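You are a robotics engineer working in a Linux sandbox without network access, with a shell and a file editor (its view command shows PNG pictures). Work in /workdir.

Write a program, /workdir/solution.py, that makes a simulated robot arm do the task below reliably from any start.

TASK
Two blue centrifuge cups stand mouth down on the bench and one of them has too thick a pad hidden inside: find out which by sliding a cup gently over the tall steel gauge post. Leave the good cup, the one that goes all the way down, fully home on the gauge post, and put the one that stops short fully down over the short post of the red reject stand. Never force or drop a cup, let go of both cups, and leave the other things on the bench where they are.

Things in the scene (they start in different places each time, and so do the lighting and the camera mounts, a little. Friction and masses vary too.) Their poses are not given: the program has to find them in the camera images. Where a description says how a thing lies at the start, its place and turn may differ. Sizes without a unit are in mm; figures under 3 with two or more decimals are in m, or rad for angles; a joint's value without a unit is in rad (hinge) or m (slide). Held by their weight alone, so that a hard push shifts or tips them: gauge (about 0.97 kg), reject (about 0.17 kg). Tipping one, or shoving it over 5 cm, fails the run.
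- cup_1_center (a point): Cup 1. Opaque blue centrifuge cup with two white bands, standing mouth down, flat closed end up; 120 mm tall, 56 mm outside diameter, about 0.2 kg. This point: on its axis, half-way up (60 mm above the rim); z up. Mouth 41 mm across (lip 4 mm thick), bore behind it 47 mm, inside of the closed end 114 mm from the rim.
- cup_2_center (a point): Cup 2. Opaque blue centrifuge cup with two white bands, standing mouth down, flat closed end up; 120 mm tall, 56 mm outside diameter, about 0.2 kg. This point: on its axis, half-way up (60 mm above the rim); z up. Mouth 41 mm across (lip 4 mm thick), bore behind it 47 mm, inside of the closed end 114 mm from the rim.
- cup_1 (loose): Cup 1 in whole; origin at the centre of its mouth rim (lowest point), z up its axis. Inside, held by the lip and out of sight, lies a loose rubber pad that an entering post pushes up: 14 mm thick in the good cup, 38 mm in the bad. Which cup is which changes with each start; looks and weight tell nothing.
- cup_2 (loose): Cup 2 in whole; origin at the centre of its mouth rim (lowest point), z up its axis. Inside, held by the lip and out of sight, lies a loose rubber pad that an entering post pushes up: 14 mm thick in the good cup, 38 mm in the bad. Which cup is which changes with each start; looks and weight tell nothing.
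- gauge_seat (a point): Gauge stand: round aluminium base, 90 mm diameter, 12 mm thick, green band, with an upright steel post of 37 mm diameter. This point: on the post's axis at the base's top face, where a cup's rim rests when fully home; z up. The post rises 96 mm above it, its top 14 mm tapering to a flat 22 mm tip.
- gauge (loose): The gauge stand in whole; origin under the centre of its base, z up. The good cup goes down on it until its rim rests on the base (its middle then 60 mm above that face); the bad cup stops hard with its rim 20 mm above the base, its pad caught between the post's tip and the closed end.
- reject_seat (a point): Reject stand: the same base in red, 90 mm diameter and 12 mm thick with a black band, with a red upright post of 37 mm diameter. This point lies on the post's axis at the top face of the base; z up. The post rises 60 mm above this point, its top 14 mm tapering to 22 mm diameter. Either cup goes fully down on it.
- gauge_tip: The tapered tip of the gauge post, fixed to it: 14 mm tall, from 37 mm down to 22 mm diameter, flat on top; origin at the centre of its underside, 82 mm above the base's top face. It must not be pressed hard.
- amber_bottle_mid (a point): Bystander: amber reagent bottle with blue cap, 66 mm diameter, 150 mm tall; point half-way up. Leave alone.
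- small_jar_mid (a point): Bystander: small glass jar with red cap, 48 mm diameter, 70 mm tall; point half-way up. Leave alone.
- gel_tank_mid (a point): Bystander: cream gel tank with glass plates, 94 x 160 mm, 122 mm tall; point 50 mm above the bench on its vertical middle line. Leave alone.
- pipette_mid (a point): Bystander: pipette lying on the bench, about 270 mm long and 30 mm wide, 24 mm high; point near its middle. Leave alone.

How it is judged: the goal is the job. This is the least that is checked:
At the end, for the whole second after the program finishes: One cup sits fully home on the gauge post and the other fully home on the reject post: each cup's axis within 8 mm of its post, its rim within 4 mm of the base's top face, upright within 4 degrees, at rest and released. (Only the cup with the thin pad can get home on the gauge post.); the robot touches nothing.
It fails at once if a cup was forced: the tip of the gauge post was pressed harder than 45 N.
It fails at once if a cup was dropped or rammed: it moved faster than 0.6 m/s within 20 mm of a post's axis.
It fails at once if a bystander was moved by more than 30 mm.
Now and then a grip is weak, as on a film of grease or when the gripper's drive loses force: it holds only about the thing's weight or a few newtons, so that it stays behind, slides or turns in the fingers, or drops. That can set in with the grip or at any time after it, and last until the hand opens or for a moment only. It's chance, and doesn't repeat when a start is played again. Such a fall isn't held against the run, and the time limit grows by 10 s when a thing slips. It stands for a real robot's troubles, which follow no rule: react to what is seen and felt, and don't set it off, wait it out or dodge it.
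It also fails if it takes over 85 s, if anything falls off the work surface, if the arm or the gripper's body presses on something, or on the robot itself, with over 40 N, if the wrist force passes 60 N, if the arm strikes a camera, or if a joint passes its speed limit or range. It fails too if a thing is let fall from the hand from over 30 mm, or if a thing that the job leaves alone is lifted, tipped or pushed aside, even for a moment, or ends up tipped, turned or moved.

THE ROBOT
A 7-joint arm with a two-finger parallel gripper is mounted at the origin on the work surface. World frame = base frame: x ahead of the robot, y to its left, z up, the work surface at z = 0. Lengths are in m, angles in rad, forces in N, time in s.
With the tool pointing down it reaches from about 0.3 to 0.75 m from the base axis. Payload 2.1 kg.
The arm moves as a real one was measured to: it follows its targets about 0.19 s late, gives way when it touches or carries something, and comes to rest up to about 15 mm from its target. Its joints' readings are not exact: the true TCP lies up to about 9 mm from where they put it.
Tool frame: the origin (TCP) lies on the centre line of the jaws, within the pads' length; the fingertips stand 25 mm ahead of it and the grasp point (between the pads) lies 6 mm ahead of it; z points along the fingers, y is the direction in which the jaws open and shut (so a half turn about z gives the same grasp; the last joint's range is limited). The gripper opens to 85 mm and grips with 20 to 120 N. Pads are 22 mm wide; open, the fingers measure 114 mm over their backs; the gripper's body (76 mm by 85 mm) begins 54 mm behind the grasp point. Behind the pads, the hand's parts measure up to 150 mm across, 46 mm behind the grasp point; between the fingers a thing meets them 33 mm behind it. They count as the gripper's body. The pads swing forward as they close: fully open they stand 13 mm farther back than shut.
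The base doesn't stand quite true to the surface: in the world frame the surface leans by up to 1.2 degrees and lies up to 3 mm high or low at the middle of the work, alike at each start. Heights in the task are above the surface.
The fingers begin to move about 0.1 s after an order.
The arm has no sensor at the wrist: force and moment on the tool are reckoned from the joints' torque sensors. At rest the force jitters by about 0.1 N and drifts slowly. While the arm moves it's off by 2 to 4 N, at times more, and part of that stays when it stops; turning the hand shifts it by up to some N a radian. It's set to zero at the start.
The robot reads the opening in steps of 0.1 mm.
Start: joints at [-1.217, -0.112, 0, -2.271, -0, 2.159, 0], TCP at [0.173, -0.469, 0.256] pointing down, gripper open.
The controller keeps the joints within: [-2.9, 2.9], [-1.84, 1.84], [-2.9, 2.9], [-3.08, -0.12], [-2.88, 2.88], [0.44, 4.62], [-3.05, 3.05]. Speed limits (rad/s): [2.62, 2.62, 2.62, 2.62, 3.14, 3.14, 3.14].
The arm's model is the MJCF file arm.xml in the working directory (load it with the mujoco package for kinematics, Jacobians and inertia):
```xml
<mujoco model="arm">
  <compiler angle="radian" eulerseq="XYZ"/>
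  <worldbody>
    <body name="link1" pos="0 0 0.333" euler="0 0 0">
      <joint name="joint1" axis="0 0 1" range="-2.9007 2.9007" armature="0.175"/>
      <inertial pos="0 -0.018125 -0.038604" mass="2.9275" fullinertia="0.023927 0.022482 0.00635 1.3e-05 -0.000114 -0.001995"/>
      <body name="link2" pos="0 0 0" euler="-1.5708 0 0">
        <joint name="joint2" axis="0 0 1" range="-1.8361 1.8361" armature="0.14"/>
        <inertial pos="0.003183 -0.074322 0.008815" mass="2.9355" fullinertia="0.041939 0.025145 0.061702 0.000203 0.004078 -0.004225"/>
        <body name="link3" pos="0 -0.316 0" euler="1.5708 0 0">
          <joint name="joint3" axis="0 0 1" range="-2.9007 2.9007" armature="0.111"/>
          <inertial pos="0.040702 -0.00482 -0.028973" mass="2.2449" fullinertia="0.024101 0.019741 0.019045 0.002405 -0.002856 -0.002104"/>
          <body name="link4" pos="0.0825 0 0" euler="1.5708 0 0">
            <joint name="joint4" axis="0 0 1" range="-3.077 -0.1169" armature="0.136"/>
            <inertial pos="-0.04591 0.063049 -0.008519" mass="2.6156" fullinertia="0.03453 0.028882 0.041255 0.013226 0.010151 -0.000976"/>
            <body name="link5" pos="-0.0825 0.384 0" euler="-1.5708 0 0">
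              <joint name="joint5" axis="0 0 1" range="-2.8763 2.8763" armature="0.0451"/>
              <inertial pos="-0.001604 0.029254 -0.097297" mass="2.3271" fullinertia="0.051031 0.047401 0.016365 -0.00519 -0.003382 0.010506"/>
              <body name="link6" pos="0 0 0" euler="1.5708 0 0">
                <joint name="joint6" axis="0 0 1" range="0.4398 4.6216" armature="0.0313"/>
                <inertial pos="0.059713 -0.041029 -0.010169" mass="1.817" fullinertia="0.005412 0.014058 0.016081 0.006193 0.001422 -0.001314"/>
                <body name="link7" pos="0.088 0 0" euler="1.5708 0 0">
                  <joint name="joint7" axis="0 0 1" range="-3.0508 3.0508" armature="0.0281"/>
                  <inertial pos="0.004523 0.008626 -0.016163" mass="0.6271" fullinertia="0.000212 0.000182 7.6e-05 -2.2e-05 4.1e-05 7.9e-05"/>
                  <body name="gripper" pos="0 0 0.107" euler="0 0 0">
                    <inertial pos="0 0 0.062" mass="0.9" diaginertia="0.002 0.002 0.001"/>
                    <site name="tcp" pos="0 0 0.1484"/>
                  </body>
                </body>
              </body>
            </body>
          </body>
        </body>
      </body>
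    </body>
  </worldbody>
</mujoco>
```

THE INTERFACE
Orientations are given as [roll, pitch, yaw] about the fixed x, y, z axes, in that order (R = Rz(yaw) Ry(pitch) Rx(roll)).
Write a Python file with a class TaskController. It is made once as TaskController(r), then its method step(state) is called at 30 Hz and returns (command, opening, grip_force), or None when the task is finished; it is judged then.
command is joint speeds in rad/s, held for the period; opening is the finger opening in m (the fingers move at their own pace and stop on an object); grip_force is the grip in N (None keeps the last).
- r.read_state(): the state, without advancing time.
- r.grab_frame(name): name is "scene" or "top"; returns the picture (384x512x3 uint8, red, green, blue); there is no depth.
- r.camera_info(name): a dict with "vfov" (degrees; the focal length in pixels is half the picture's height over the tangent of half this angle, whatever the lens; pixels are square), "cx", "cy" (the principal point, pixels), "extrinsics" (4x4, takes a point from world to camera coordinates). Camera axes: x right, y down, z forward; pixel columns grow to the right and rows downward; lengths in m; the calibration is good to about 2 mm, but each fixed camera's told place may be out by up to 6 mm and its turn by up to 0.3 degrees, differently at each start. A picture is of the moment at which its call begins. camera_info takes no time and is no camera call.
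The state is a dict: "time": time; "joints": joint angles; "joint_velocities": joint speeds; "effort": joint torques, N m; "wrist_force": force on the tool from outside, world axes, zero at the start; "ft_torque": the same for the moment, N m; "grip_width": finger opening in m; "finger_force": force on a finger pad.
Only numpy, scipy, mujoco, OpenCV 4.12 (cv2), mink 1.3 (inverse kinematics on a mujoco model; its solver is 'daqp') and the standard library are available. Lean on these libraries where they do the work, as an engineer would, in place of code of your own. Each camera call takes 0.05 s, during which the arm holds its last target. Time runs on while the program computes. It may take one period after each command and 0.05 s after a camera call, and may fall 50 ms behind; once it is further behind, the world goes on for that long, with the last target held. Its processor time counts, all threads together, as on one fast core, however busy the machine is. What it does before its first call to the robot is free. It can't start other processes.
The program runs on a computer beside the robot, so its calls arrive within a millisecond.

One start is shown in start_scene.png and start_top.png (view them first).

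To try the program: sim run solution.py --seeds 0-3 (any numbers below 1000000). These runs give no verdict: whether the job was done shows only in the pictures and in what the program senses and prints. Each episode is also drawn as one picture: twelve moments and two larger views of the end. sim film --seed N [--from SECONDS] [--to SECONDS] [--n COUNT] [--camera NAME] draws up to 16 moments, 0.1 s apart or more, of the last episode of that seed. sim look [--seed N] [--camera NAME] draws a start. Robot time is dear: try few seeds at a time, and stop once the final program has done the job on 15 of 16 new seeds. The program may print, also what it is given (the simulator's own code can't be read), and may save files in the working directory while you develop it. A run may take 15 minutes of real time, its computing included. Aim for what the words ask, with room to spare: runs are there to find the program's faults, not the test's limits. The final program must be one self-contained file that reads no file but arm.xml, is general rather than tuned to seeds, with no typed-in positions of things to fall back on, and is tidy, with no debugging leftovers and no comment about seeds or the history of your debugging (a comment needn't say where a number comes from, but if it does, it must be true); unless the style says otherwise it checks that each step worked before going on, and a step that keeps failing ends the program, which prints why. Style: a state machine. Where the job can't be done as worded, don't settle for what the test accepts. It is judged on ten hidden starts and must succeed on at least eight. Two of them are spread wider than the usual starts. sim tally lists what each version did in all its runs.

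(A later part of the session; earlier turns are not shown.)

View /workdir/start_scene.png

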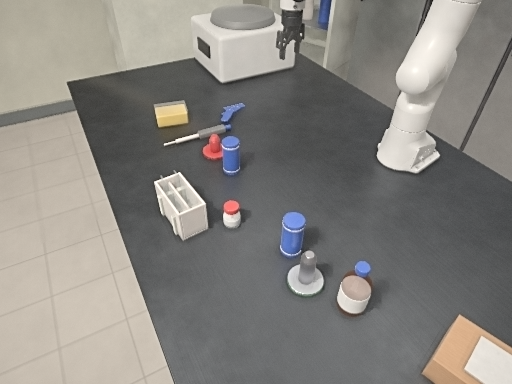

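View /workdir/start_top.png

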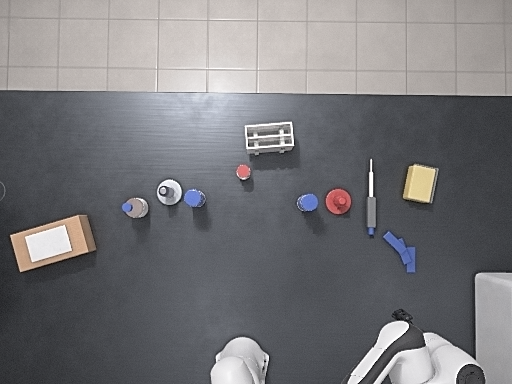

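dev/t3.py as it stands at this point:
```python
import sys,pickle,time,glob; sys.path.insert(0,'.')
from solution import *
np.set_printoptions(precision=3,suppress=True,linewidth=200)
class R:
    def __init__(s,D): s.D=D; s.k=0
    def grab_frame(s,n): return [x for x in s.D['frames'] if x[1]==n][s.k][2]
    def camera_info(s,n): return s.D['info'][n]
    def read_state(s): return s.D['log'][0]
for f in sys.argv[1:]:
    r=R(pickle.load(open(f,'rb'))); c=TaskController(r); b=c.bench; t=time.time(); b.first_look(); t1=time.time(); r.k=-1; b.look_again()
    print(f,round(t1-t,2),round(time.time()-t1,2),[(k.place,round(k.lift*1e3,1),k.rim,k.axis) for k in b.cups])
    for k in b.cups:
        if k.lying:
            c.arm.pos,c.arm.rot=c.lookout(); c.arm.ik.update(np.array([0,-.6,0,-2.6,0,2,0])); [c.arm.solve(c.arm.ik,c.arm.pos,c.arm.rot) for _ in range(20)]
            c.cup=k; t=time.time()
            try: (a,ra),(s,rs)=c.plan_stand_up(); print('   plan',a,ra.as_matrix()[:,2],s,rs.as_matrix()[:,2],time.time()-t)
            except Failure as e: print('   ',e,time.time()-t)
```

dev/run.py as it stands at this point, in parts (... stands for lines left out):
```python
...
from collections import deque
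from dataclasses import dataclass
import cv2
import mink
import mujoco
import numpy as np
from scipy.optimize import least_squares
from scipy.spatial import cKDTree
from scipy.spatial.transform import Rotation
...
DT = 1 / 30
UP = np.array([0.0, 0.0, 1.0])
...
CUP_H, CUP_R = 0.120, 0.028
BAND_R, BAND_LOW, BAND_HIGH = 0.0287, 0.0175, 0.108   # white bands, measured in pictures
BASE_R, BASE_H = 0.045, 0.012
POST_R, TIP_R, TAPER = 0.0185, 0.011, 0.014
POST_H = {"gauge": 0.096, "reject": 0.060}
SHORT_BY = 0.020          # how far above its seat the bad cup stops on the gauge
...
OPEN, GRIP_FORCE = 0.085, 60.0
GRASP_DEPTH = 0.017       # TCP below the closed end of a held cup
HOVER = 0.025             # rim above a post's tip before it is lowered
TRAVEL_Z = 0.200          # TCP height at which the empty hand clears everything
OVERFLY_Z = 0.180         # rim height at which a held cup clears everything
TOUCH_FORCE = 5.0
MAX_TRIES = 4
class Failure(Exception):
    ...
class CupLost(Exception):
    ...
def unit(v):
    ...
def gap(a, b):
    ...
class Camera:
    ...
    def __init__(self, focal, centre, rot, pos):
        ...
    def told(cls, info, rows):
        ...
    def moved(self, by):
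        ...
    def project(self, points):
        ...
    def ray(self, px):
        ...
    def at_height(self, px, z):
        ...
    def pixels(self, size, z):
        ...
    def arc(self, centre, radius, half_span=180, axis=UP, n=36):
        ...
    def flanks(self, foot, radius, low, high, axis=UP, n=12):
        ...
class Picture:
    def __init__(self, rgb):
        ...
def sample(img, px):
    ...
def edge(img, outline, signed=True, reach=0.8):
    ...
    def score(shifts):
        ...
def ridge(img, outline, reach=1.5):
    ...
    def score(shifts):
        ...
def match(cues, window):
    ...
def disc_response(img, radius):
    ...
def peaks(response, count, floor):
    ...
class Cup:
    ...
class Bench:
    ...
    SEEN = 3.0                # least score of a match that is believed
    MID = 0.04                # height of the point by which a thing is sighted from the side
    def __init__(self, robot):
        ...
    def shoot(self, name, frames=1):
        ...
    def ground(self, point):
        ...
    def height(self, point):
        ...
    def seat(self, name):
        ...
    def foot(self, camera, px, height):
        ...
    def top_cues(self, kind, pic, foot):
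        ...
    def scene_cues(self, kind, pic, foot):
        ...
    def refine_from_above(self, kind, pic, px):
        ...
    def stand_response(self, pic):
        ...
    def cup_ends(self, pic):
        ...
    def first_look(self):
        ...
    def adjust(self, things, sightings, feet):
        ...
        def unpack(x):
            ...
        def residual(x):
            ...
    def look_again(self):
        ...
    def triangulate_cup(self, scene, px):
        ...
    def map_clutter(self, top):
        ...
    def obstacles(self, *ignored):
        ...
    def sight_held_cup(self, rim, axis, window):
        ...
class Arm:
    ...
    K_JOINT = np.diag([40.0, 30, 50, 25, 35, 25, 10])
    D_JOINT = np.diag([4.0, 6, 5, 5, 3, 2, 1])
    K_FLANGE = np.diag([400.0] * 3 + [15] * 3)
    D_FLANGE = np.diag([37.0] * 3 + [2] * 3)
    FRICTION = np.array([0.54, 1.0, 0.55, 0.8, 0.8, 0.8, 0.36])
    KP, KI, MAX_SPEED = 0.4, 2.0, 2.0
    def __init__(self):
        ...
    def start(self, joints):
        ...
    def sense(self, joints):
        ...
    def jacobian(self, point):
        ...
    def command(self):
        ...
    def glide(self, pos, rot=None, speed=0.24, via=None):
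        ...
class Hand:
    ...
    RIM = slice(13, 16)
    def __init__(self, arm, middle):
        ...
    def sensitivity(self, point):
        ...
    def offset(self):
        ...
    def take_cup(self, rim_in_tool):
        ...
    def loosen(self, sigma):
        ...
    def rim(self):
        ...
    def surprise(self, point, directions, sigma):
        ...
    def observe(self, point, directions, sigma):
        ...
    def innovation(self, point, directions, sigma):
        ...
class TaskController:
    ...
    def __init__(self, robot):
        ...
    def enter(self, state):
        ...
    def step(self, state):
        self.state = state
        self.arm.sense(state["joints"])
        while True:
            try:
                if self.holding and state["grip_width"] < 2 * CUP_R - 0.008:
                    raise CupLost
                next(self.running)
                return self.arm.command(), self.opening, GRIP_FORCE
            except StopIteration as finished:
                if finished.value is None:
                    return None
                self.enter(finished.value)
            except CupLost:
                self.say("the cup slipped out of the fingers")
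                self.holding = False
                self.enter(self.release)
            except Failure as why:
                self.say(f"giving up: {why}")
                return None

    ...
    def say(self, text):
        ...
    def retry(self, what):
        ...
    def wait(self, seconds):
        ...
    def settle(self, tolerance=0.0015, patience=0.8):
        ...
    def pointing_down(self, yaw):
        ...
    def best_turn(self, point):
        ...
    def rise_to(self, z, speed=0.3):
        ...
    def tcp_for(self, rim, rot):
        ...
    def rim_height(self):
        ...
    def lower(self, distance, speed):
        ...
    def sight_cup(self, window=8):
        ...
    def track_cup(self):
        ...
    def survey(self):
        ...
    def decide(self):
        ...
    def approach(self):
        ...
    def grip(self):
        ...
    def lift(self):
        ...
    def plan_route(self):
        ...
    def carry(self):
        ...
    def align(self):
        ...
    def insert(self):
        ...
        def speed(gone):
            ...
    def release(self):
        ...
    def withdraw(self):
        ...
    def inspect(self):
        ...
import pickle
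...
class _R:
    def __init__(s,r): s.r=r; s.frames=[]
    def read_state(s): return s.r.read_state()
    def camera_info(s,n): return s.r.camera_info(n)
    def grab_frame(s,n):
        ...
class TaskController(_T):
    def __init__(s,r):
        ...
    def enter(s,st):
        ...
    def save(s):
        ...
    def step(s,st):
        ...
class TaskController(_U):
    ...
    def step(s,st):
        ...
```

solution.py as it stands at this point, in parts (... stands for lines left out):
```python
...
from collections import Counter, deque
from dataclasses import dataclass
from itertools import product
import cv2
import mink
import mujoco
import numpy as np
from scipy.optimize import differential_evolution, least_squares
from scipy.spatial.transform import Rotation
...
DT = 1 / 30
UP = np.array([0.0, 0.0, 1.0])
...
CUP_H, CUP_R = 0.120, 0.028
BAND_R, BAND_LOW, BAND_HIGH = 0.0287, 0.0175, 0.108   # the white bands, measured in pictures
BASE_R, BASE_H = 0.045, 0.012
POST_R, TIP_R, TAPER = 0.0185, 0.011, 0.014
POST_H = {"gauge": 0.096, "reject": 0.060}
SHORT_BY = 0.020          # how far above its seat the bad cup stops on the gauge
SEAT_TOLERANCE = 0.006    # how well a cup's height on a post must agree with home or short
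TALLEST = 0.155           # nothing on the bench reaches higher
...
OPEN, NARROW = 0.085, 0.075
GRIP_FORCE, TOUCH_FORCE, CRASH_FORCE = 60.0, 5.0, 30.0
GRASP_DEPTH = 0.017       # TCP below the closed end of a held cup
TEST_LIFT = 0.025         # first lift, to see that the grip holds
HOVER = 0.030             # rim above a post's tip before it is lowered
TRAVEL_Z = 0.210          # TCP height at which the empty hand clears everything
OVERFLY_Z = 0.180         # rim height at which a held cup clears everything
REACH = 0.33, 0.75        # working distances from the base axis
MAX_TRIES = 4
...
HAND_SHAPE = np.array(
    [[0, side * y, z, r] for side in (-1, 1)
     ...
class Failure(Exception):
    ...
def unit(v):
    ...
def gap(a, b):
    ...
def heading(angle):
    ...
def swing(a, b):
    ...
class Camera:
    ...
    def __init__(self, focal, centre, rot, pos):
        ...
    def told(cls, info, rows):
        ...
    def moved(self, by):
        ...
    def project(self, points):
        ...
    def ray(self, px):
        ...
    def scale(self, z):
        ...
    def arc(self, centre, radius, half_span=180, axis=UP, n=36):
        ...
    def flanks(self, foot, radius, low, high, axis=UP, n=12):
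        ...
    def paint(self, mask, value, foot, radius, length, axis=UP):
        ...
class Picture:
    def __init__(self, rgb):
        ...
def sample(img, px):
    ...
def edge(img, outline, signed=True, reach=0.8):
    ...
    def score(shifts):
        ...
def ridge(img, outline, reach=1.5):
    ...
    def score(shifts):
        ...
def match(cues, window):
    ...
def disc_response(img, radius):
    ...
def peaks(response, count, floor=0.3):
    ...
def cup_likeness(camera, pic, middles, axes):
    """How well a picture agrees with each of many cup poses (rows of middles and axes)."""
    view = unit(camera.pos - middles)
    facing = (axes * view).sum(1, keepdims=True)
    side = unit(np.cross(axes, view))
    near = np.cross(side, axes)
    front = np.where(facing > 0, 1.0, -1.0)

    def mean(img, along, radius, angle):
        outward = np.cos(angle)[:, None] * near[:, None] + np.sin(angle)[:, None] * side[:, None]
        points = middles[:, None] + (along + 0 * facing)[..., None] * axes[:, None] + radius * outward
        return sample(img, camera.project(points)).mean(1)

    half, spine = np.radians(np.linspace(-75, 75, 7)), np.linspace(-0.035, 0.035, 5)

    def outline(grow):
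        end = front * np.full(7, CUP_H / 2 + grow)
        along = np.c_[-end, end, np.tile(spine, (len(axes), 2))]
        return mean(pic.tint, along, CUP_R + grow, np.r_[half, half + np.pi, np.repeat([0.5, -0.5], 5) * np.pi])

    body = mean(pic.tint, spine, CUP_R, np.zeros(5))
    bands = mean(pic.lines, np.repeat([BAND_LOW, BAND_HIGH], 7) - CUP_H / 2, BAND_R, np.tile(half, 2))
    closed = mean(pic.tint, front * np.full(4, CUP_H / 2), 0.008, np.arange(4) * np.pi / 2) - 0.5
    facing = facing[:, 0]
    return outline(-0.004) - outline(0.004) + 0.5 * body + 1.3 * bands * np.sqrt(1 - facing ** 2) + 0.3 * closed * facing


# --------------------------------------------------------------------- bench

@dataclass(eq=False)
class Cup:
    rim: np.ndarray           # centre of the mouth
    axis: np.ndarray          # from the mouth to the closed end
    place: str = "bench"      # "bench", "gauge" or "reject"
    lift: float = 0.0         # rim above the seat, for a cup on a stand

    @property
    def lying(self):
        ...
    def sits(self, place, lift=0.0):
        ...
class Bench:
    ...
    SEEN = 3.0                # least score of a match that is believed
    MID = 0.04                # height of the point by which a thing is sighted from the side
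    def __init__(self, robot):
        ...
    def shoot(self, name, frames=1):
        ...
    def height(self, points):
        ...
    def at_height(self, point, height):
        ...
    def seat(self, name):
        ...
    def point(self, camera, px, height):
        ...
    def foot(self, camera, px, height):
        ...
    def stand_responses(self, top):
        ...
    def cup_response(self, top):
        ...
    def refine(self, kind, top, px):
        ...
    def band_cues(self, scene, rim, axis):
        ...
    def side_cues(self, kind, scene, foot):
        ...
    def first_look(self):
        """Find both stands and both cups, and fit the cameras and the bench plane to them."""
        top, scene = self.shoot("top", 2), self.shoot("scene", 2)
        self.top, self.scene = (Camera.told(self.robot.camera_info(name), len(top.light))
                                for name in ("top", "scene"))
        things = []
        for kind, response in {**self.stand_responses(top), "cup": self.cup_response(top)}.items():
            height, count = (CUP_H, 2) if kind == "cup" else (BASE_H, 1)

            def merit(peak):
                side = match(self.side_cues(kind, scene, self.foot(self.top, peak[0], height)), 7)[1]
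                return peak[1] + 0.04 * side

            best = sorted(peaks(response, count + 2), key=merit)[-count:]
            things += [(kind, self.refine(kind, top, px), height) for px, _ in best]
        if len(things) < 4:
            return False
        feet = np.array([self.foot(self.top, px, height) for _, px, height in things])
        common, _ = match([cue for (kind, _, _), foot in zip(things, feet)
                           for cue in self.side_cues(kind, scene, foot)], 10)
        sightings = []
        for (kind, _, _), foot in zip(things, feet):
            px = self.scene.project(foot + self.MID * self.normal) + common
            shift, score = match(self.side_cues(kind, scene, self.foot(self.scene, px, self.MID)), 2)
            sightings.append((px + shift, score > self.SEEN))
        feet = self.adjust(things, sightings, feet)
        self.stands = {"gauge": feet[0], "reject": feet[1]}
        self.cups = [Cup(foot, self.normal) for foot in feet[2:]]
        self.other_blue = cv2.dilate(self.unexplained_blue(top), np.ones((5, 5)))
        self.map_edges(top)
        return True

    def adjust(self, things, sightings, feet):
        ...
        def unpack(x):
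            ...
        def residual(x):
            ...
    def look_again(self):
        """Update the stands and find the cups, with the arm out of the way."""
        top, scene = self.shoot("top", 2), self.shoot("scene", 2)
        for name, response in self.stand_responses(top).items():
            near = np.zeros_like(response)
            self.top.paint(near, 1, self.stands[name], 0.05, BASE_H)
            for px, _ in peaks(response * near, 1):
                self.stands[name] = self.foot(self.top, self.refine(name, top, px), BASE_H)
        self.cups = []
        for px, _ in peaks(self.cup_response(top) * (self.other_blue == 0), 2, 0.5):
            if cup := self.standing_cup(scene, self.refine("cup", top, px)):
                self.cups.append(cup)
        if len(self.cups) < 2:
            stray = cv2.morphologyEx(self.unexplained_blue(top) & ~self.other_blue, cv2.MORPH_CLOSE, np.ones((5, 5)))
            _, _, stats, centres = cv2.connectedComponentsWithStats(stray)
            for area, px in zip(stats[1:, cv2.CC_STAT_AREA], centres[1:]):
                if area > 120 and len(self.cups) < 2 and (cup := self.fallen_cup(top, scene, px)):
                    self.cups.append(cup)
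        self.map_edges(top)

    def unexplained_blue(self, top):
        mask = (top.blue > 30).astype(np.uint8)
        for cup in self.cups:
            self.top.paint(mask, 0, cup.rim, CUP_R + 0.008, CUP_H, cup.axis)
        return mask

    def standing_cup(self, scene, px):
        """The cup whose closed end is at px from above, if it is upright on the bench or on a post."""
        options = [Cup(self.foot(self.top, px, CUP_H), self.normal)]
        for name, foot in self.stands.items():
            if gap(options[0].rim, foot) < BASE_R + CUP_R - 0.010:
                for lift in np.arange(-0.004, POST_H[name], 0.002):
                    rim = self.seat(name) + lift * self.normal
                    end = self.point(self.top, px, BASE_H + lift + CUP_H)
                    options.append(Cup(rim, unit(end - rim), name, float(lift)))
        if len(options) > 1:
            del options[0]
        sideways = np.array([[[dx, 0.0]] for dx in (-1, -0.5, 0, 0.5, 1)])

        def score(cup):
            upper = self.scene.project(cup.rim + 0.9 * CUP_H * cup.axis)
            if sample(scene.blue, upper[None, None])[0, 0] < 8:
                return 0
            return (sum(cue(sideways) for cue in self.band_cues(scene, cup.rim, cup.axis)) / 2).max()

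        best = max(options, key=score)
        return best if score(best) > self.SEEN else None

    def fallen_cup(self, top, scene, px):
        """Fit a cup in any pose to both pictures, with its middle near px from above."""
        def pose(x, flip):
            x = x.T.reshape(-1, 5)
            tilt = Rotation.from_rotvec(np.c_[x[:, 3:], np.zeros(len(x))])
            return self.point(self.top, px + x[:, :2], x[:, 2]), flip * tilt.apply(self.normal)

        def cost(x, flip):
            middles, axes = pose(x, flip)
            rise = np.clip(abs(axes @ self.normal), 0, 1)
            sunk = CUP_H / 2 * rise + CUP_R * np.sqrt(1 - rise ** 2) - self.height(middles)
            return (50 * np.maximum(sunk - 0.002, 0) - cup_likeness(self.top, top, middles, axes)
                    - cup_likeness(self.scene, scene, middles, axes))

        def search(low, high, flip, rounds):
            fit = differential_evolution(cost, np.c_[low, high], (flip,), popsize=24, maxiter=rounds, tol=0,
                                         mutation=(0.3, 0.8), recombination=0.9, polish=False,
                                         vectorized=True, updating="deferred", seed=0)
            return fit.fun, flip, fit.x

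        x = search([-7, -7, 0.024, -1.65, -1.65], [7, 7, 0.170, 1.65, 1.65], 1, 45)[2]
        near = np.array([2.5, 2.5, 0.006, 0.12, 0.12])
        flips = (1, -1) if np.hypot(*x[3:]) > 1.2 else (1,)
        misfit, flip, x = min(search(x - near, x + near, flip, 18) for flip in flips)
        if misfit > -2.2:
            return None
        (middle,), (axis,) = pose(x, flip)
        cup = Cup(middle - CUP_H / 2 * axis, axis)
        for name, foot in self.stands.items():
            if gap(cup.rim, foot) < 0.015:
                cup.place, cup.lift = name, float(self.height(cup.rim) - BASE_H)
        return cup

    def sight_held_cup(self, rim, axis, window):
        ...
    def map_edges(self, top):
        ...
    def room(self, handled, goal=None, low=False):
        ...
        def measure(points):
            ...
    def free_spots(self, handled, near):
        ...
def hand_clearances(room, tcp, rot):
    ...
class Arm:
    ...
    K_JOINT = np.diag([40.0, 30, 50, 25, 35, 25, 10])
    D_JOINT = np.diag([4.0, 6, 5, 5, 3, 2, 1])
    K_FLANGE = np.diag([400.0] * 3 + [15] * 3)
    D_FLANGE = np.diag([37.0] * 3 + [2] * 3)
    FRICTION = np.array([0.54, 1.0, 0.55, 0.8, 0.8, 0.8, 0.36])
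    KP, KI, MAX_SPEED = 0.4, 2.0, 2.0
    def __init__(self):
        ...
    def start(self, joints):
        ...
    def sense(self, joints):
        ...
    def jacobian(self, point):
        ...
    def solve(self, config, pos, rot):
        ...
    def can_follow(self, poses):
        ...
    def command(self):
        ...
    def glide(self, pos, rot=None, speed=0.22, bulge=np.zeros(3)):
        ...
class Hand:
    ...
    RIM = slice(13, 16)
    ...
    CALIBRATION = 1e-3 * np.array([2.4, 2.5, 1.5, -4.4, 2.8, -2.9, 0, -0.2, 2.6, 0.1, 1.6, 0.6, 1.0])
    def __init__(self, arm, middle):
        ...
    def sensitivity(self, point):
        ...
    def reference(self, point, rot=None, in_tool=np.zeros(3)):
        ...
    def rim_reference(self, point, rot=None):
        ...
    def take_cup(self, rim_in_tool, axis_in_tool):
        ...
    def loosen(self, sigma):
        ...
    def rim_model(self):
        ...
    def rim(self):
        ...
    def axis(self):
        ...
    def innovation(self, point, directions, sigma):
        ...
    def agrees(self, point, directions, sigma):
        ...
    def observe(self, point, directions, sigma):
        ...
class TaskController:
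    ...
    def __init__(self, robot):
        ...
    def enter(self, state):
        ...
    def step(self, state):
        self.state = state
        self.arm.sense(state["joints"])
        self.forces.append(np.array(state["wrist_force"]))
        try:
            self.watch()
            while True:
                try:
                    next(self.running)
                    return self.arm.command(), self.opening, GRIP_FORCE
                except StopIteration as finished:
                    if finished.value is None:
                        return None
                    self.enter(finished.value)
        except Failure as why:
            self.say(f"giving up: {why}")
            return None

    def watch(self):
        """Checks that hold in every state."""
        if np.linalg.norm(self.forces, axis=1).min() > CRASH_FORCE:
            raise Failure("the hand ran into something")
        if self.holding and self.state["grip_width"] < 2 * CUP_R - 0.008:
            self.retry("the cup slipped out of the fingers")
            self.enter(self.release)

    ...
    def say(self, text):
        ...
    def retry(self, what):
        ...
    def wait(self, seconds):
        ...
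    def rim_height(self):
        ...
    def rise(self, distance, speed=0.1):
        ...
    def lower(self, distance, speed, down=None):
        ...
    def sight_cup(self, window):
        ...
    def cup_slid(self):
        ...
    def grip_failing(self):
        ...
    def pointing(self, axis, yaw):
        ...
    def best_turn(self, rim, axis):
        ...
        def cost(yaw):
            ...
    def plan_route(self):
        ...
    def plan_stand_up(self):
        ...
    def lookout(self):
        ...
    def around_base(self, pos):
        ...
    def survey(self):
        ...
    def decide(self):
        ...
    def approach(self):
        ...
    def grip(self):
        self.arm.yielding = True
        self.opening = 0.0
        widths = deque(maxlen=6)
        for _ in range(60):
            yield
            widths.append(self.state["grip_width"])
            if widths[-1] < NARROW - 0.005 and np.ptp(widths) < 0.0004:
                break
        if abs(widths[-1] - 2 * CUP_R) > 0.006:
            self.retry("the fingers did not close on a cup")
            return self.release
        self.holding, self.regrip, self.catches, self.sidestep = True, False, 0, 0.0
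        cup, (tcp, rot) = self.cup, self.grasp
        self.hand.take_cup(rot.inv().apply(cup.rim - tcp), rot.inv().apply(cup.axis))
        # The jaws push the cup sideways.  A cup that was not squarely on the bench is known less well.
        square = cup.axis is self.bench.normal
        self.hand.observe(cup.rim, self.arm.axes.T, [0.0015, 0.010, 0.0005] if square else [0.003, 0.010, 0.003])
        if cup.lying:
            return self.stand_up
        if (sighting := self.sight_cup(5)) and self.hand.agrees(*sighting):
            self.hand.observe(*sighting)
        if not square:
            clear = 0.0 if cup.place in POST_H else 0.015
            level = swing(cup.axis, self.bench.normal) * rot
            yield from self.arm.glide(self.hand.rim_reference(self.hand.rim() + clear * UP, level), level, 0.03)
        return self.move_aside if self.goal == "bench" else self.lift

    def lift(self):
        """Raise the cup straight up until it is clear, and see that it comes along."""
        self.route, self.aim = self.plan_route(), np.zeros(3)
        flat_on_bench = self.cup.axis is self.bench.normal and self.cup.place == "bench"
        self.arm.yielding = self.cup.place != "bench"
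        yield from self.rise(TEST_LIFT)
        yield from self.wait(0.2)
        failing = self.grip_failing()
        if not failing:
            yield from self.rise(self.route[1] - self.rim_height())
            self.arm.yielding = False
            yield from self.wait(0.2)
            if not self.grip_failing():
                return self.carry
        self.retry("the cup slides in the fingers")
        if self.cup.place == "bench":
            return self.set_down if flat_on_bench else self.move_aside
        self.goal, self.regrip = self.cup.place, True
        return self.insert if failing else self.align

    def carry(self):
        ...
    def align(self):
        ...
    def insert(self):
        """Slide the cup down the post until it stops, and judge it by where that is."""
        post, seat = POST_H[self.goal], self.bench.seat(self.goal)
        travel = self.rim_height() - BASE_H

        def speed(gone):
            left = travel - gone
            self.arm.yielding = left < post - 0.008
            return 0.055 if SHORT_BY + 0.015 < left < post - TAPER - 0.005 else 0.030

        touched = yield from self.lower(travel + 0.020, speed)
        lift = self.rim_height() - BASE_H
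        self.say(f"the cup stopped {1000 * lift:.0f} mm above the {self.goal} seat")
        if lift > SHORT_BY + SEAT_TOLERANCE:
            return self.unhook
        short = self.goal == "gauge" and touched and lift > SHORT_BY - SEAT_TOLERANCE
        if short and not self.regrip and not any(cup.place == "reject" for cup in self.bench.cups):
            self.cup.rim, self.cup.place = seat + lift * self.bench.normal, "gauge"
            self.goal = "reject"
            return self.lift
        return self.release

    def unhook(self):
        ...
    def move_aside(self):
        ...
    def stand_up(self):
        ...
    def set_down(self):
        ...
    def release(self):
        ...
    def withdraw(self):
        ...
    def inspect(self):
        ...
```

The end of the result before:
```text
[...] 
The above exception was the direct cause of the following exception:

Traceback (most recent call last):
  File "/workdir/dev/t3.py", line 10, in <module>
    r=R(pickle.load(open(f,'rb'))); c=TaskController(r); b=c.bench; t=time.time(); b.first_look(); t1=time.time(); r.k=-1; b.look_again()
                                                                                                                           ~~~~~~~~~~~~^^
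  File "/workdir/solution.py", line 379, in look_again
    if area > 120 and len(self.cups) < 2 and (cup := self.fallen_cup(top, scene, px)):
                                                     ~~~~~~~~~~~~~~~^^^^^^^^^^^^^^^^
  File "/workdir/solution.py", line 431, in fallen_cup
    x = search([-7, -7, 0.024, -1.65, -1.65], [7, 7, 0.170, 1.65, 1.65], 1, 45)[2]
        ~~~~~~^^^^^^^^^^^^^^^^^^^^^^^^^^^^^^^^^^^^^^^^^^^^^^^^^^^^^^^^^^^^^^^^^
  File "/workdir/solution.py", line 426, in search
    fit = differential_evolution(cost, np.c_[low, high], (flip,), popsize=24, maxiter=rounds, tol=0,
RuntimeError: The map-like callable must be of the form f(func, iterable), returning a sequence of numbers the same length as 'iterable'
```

```bash
cd /workdir; python - <<'E'
s=open('solution.py').read()
def rep(a,b):
    global s
    assert s.count(a)==1,(s.count(a),a); s=s.replace(a,b)
rep('''    facing = (axes * view).sum(1, keepdims=True)
''','''    facing = (axes * view).sum(1)
''')
rep("front = np.where(facing > 0, 1.0, -1.0)","front = np.where(facing > 0, 1.0, -1.0)[:, None]")
rep("(along + 0 * facing)[..., None] * axes[:, None]","along[..., None] * axes[:, None]")
rep('''    facing = facing[:, 0]
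    return outline(-0.004) - outline(0.004) + 0.5 * body + 1.3 * bands * np.sqrt(1 - facing ** 2) + 0.3 * closed * facing
''','''    return (outline(-0.004) - outline(0.004) + 0.5 * body
            + 1.3 * bands * np.sqrt(1 - facing ** 2) + 0.3 * closed * facing)
''')
rep('''    lift: float = 0.0         # rim above the seat, for a cup on a stand
''','''    lift: float = 0.0         # rim above the seat, for a cup on a stand
    square: bool = False      # known to stand flat on the bench
''')
rep("[Cup(foot, self.normal) for foot in feet[2:]]","[Cup(foot, self.normal, square=True) for foot in feet[2:]]")
rep('''        self.cups = []
        for px, _ in peaks(self.cup_response(top) * (self.other_blue == 0), 2, 0.5):
            if cup := self.standing_cup(scene, self.refine("cup", top, px)):
''','''        before, self.cups = self.cups, []
        for px, _ in peaks(self.cup_response(top) * (self.other_blue == 0), 2, 0.45):
            if cup := self.standing_cup(scene, self.refine("cup", top, px), before):
''')
a=s.index("    def standing_cup"); b=s.index("    def fallen_cup")
s=s[:a]+'''    def standing_cup(self, scene, px, before):
        """The cup whose closed end is at px from above, if it stands on the bench or is on a post."""
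        sideways = np.array([[[dx, 0.0]] for dx in (-1, -0.5, 0, 0.5, 1)])

        def band_scores(cup):
            upper = self.scene.project(cup.rim + 0.9 * CUP_H * cup.axis)
            blue = sample(scene.blue, upper[None, None])[0, 0] > 8
            return blue * np.array([cue(sideways).max() for cue in self.band_cues(scene, cup.rim, cup.axis)])

        foot = self.foot(self.top, px, CUP_H)
        name = min(self.stands, key=lambda name: gap(foot, self.stands[name]))
        if gap(foot, self.stands[name]) > BASE_R + CUP_R - 0.010:
            cup = Cup(foot, self.normal, square=True)
            unmoved = any(old.square and gap(old.rim, foot) < 0.003 for old in before)
            return cup if unmoved or band_scores(cup).min() > self.SEEN else None
        options = []
        for lift in np.arange(-0.004, POST_H[name], 0.002):
            rim = self.seat(name) + lift * self.normal
            end = self.point(self.top, px, BASE_H + lift + CUP_H)
            options.append(Cup(rim, unit(end - rim), name, float(lift)))
        cup = max(options, key=lambda cup: band_scores(cup).mean())
        scores = band_scores(cup)
        leaning = cup.axis @ self.normal < np.cos(np.radians(8))
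        return cup if (scores.min() if leaning else scores.max()) > self.SEEN else None

'''+s[b:]
rep('''        square = cup.axis is self.bench.normal
        self.hand.observe(cup.rim, self.arm.axes.T, [0.0015, 0.010, 0.0005] if square else [0.003, 0.010, 0.003])
''','''        sigma = [0.0015, 0.010, 0.0005] if cup.square else [0.003, 0.010, 0.003]
        self.hand.observe(cup.rim, self.arm.axes.T, sigma)
''')
rep("        if not square:\n","        if not cup.square:\n")
rep('''        flat_on_bench = self.cup.axis is self.bench.normal and self.cup.place == "bench"
''','')
rep("return self.set_down if flat_on_bench else self.move_aside","return self.set_down if self.cup.square else self.move_aside")
rep('''self.cup.rim, self.cup.place = seat + lift * self.bench.normal, "gauge"
''','''self.cup.rim, self.cup.axis = seat + lift * self.bench.normal, self.bench.normal
            self.cup.place, self.cup.square = "gauge", False
''')
rep('''        try:
            self.watch()
            while True:
                try:
                    next(self.running)
                    return self.arm.command(), self.opening, GRIP_FORCE
                except StopIteration as finished:
                    if finished.value is None:
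                        return None
                    self.enter(finished.value)
        except Failure as why:
            self.say(f"giving up: {why}")
            return None
''','''        while True:
            try:
                if self.current != self.halt:
                    self.watch()
                next(self.running)
                return self.arm.command(), self.opening, GRIP_FORCE
            except StopIteration as finished:
                if finished.value is None:
                    return None
                self.enter(finished.value)
            except Failure as why:
                self.say(f"giving up: {why}")
                self.enter(self.halt)
''')
rep('''            self.retry("the cup slipped out of the fingers")
''','''            self.holding = False
            self.retry("the cup slipped out of the fingers")
''')
rep('''"""Checks that hold in every state."""''','''"""Checks that can interrupt any state."""''')
s+='''
    def halt(self):
        """Stop where the arm is, pressing on nothing."""
        self.arm.yielding = True
        yield from self.arm.glide(self.arm.tcp)
'''
open('solution.py','w').write(s)
E
python dev/t3.py dev/drops/*.pkl dev/logs/s{0,1,2,3,4,5,6,8,9}.pkl
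```

```text
dev/drops/a0.pkl 0.36 0.99 [('bench', 0.0, array([ 0.422,  0.207, -0.   ]), array([-0.004,  0.002,  1.   ])), ('bench', 0.0, array([0.267, 0.051, 0.031]), array([ 0.999,  0.013, -0.032]))]
   plan [0.376 0.053 0.036] [-0.599 -0.008 -0.8  ] [0.52 0.   0.  ] [ 0.629 -0.529 -0.57 ] 0.18079495429992676
dev/drops/a2.pkl 0.34 0.77 [('bench', 0.0, array([ 0.654,  0.209, -0.   ]), array([-0.003,  0.001,  1.   ])), ('bench', 0.0, array([0.677, 0.016, 0.03 ]), array([ 0.434,  0.901, -0.01 ]))]
    a cup has fallen over where the hand cannot stand it up 0.024379730224609375
dev/drops/a4.pkl 0.3 0.19 [('gauge', 54.0, array([0.709, 0.064, 0.066]), array([ 0.204, -0.109,  0.973])), ('bench', 0.0, array([ 0.641,  0.262, -0.   ]), array([0.   , 0.004, 1.   ]))]
dev/drops/a7.pkl 0.4 0.23 [('bench', 0.0, array([ 0.546,  0.072, -0.001]), array([-0.003,  0.007,  1.   ])), ('gauge', 20.0, array([ 0.634, -0.209,  0.033]), array([-0.003, -0.111,  0.994]))]
dev/logs/s0.pkl 0.34 0.88 [('bench', 0.0, array([ 0.422,  0.207, -0.   ]), array([-0.004,  0.002,  1.   ])), ('bench', 0.0, array([0.267, 0.051, 0.031]), array([ 0.999,  0.013, -0.032]))]
   plan [0.376 0.053 0.036] [-0.599 -0.008 -0.8  ] [0.52 0.   0.  ] [ 0.629 -0.529 -0.57 ] 0.1442418098449707
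dev/logs/s1.pkl 0.26 0.21 [('reject', 0.0, array([0.608, 0.175, 0.011]), array([-0.02 , -0.019,  1.   ])), ('gauge', 0.0, array([ 0.682, -0.087,  0.013]), array([-0.006,  0.012,  1.   ]))]
dev/logs/s2.pkl 0.24 0.84 [('bench', 0.0, array([ 0.654,  0.209, -0.   ]), array([-0.003,  0.001,  1.   ])), ('bench', 0.0, array([0.677, 0.016, 0.03 ]), array([ 0.434,  0.901, -0.01 ]))]
    a cup has fallen over where the hand cannot stand it up 0.036943912506103516
dev/logs/s3.pkl 0.37 0.25 [('reject', -2.0, array([0.594, 0.113, 0.009]), array([-0.035, -0.019,  0.999])), ('gauge', 0.0, array([ 0.53 , -0.089,  0.012]), array([-0.011,  0.013,  1.   ]))]
dev/logs/s4.pkl 0.31 0.19 [('gauge', 54.0, array([0.709, 0.064, 0.066]), array([ 0.204, -0.109,  0.973])), ('bench', 0.0, array([ 0.641,  0.262, -0.   ]), array([0.   , 0.004, 1.   ]))]
dev/logs/s5.pkl 0.41 0.29 [('reject', 0.0, array([0.636, 0.141, 0.012]), array([-0.016, -0.022,  1.   ])), ('gauge', 0.0, array([ 0.545, -0.075,  0.012]), array([-0.001,  0.013,  1.   ]))]
dev/logs/s6.pkl 0.36 0.3 [('gauge', 2.0, array([0.628, 0.241, 0.011]), array([-0.007,  0.002,  1.   ])), ('reject', -2.0, array([ 0.683, -0.221,  0.012]), array([0.005, 0.016, 1.   ]))]
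dev/logs/s8.pkl 0.29 0.22 [('reject', 0.0, array([ 0.652, -0.172,  0.013]), array([-0.02 ,  0.011,  1.   ])), ('gauge', 0.0, array([0.543, 0.122, 0.01 ]), array([-0.009,  0.012,  1.   ]))]
dev/logs/s9.pkl 0.29 0.22 [('reject', 0.0, array([0.562, 0.247, 0.012]), array([ 0.002, -0.019,  1.   ])), ('gauge', 0.0, array([ 0.705, -0.089,  0.012]), array([-0.006, -0.   ,  1.   ]))]
```

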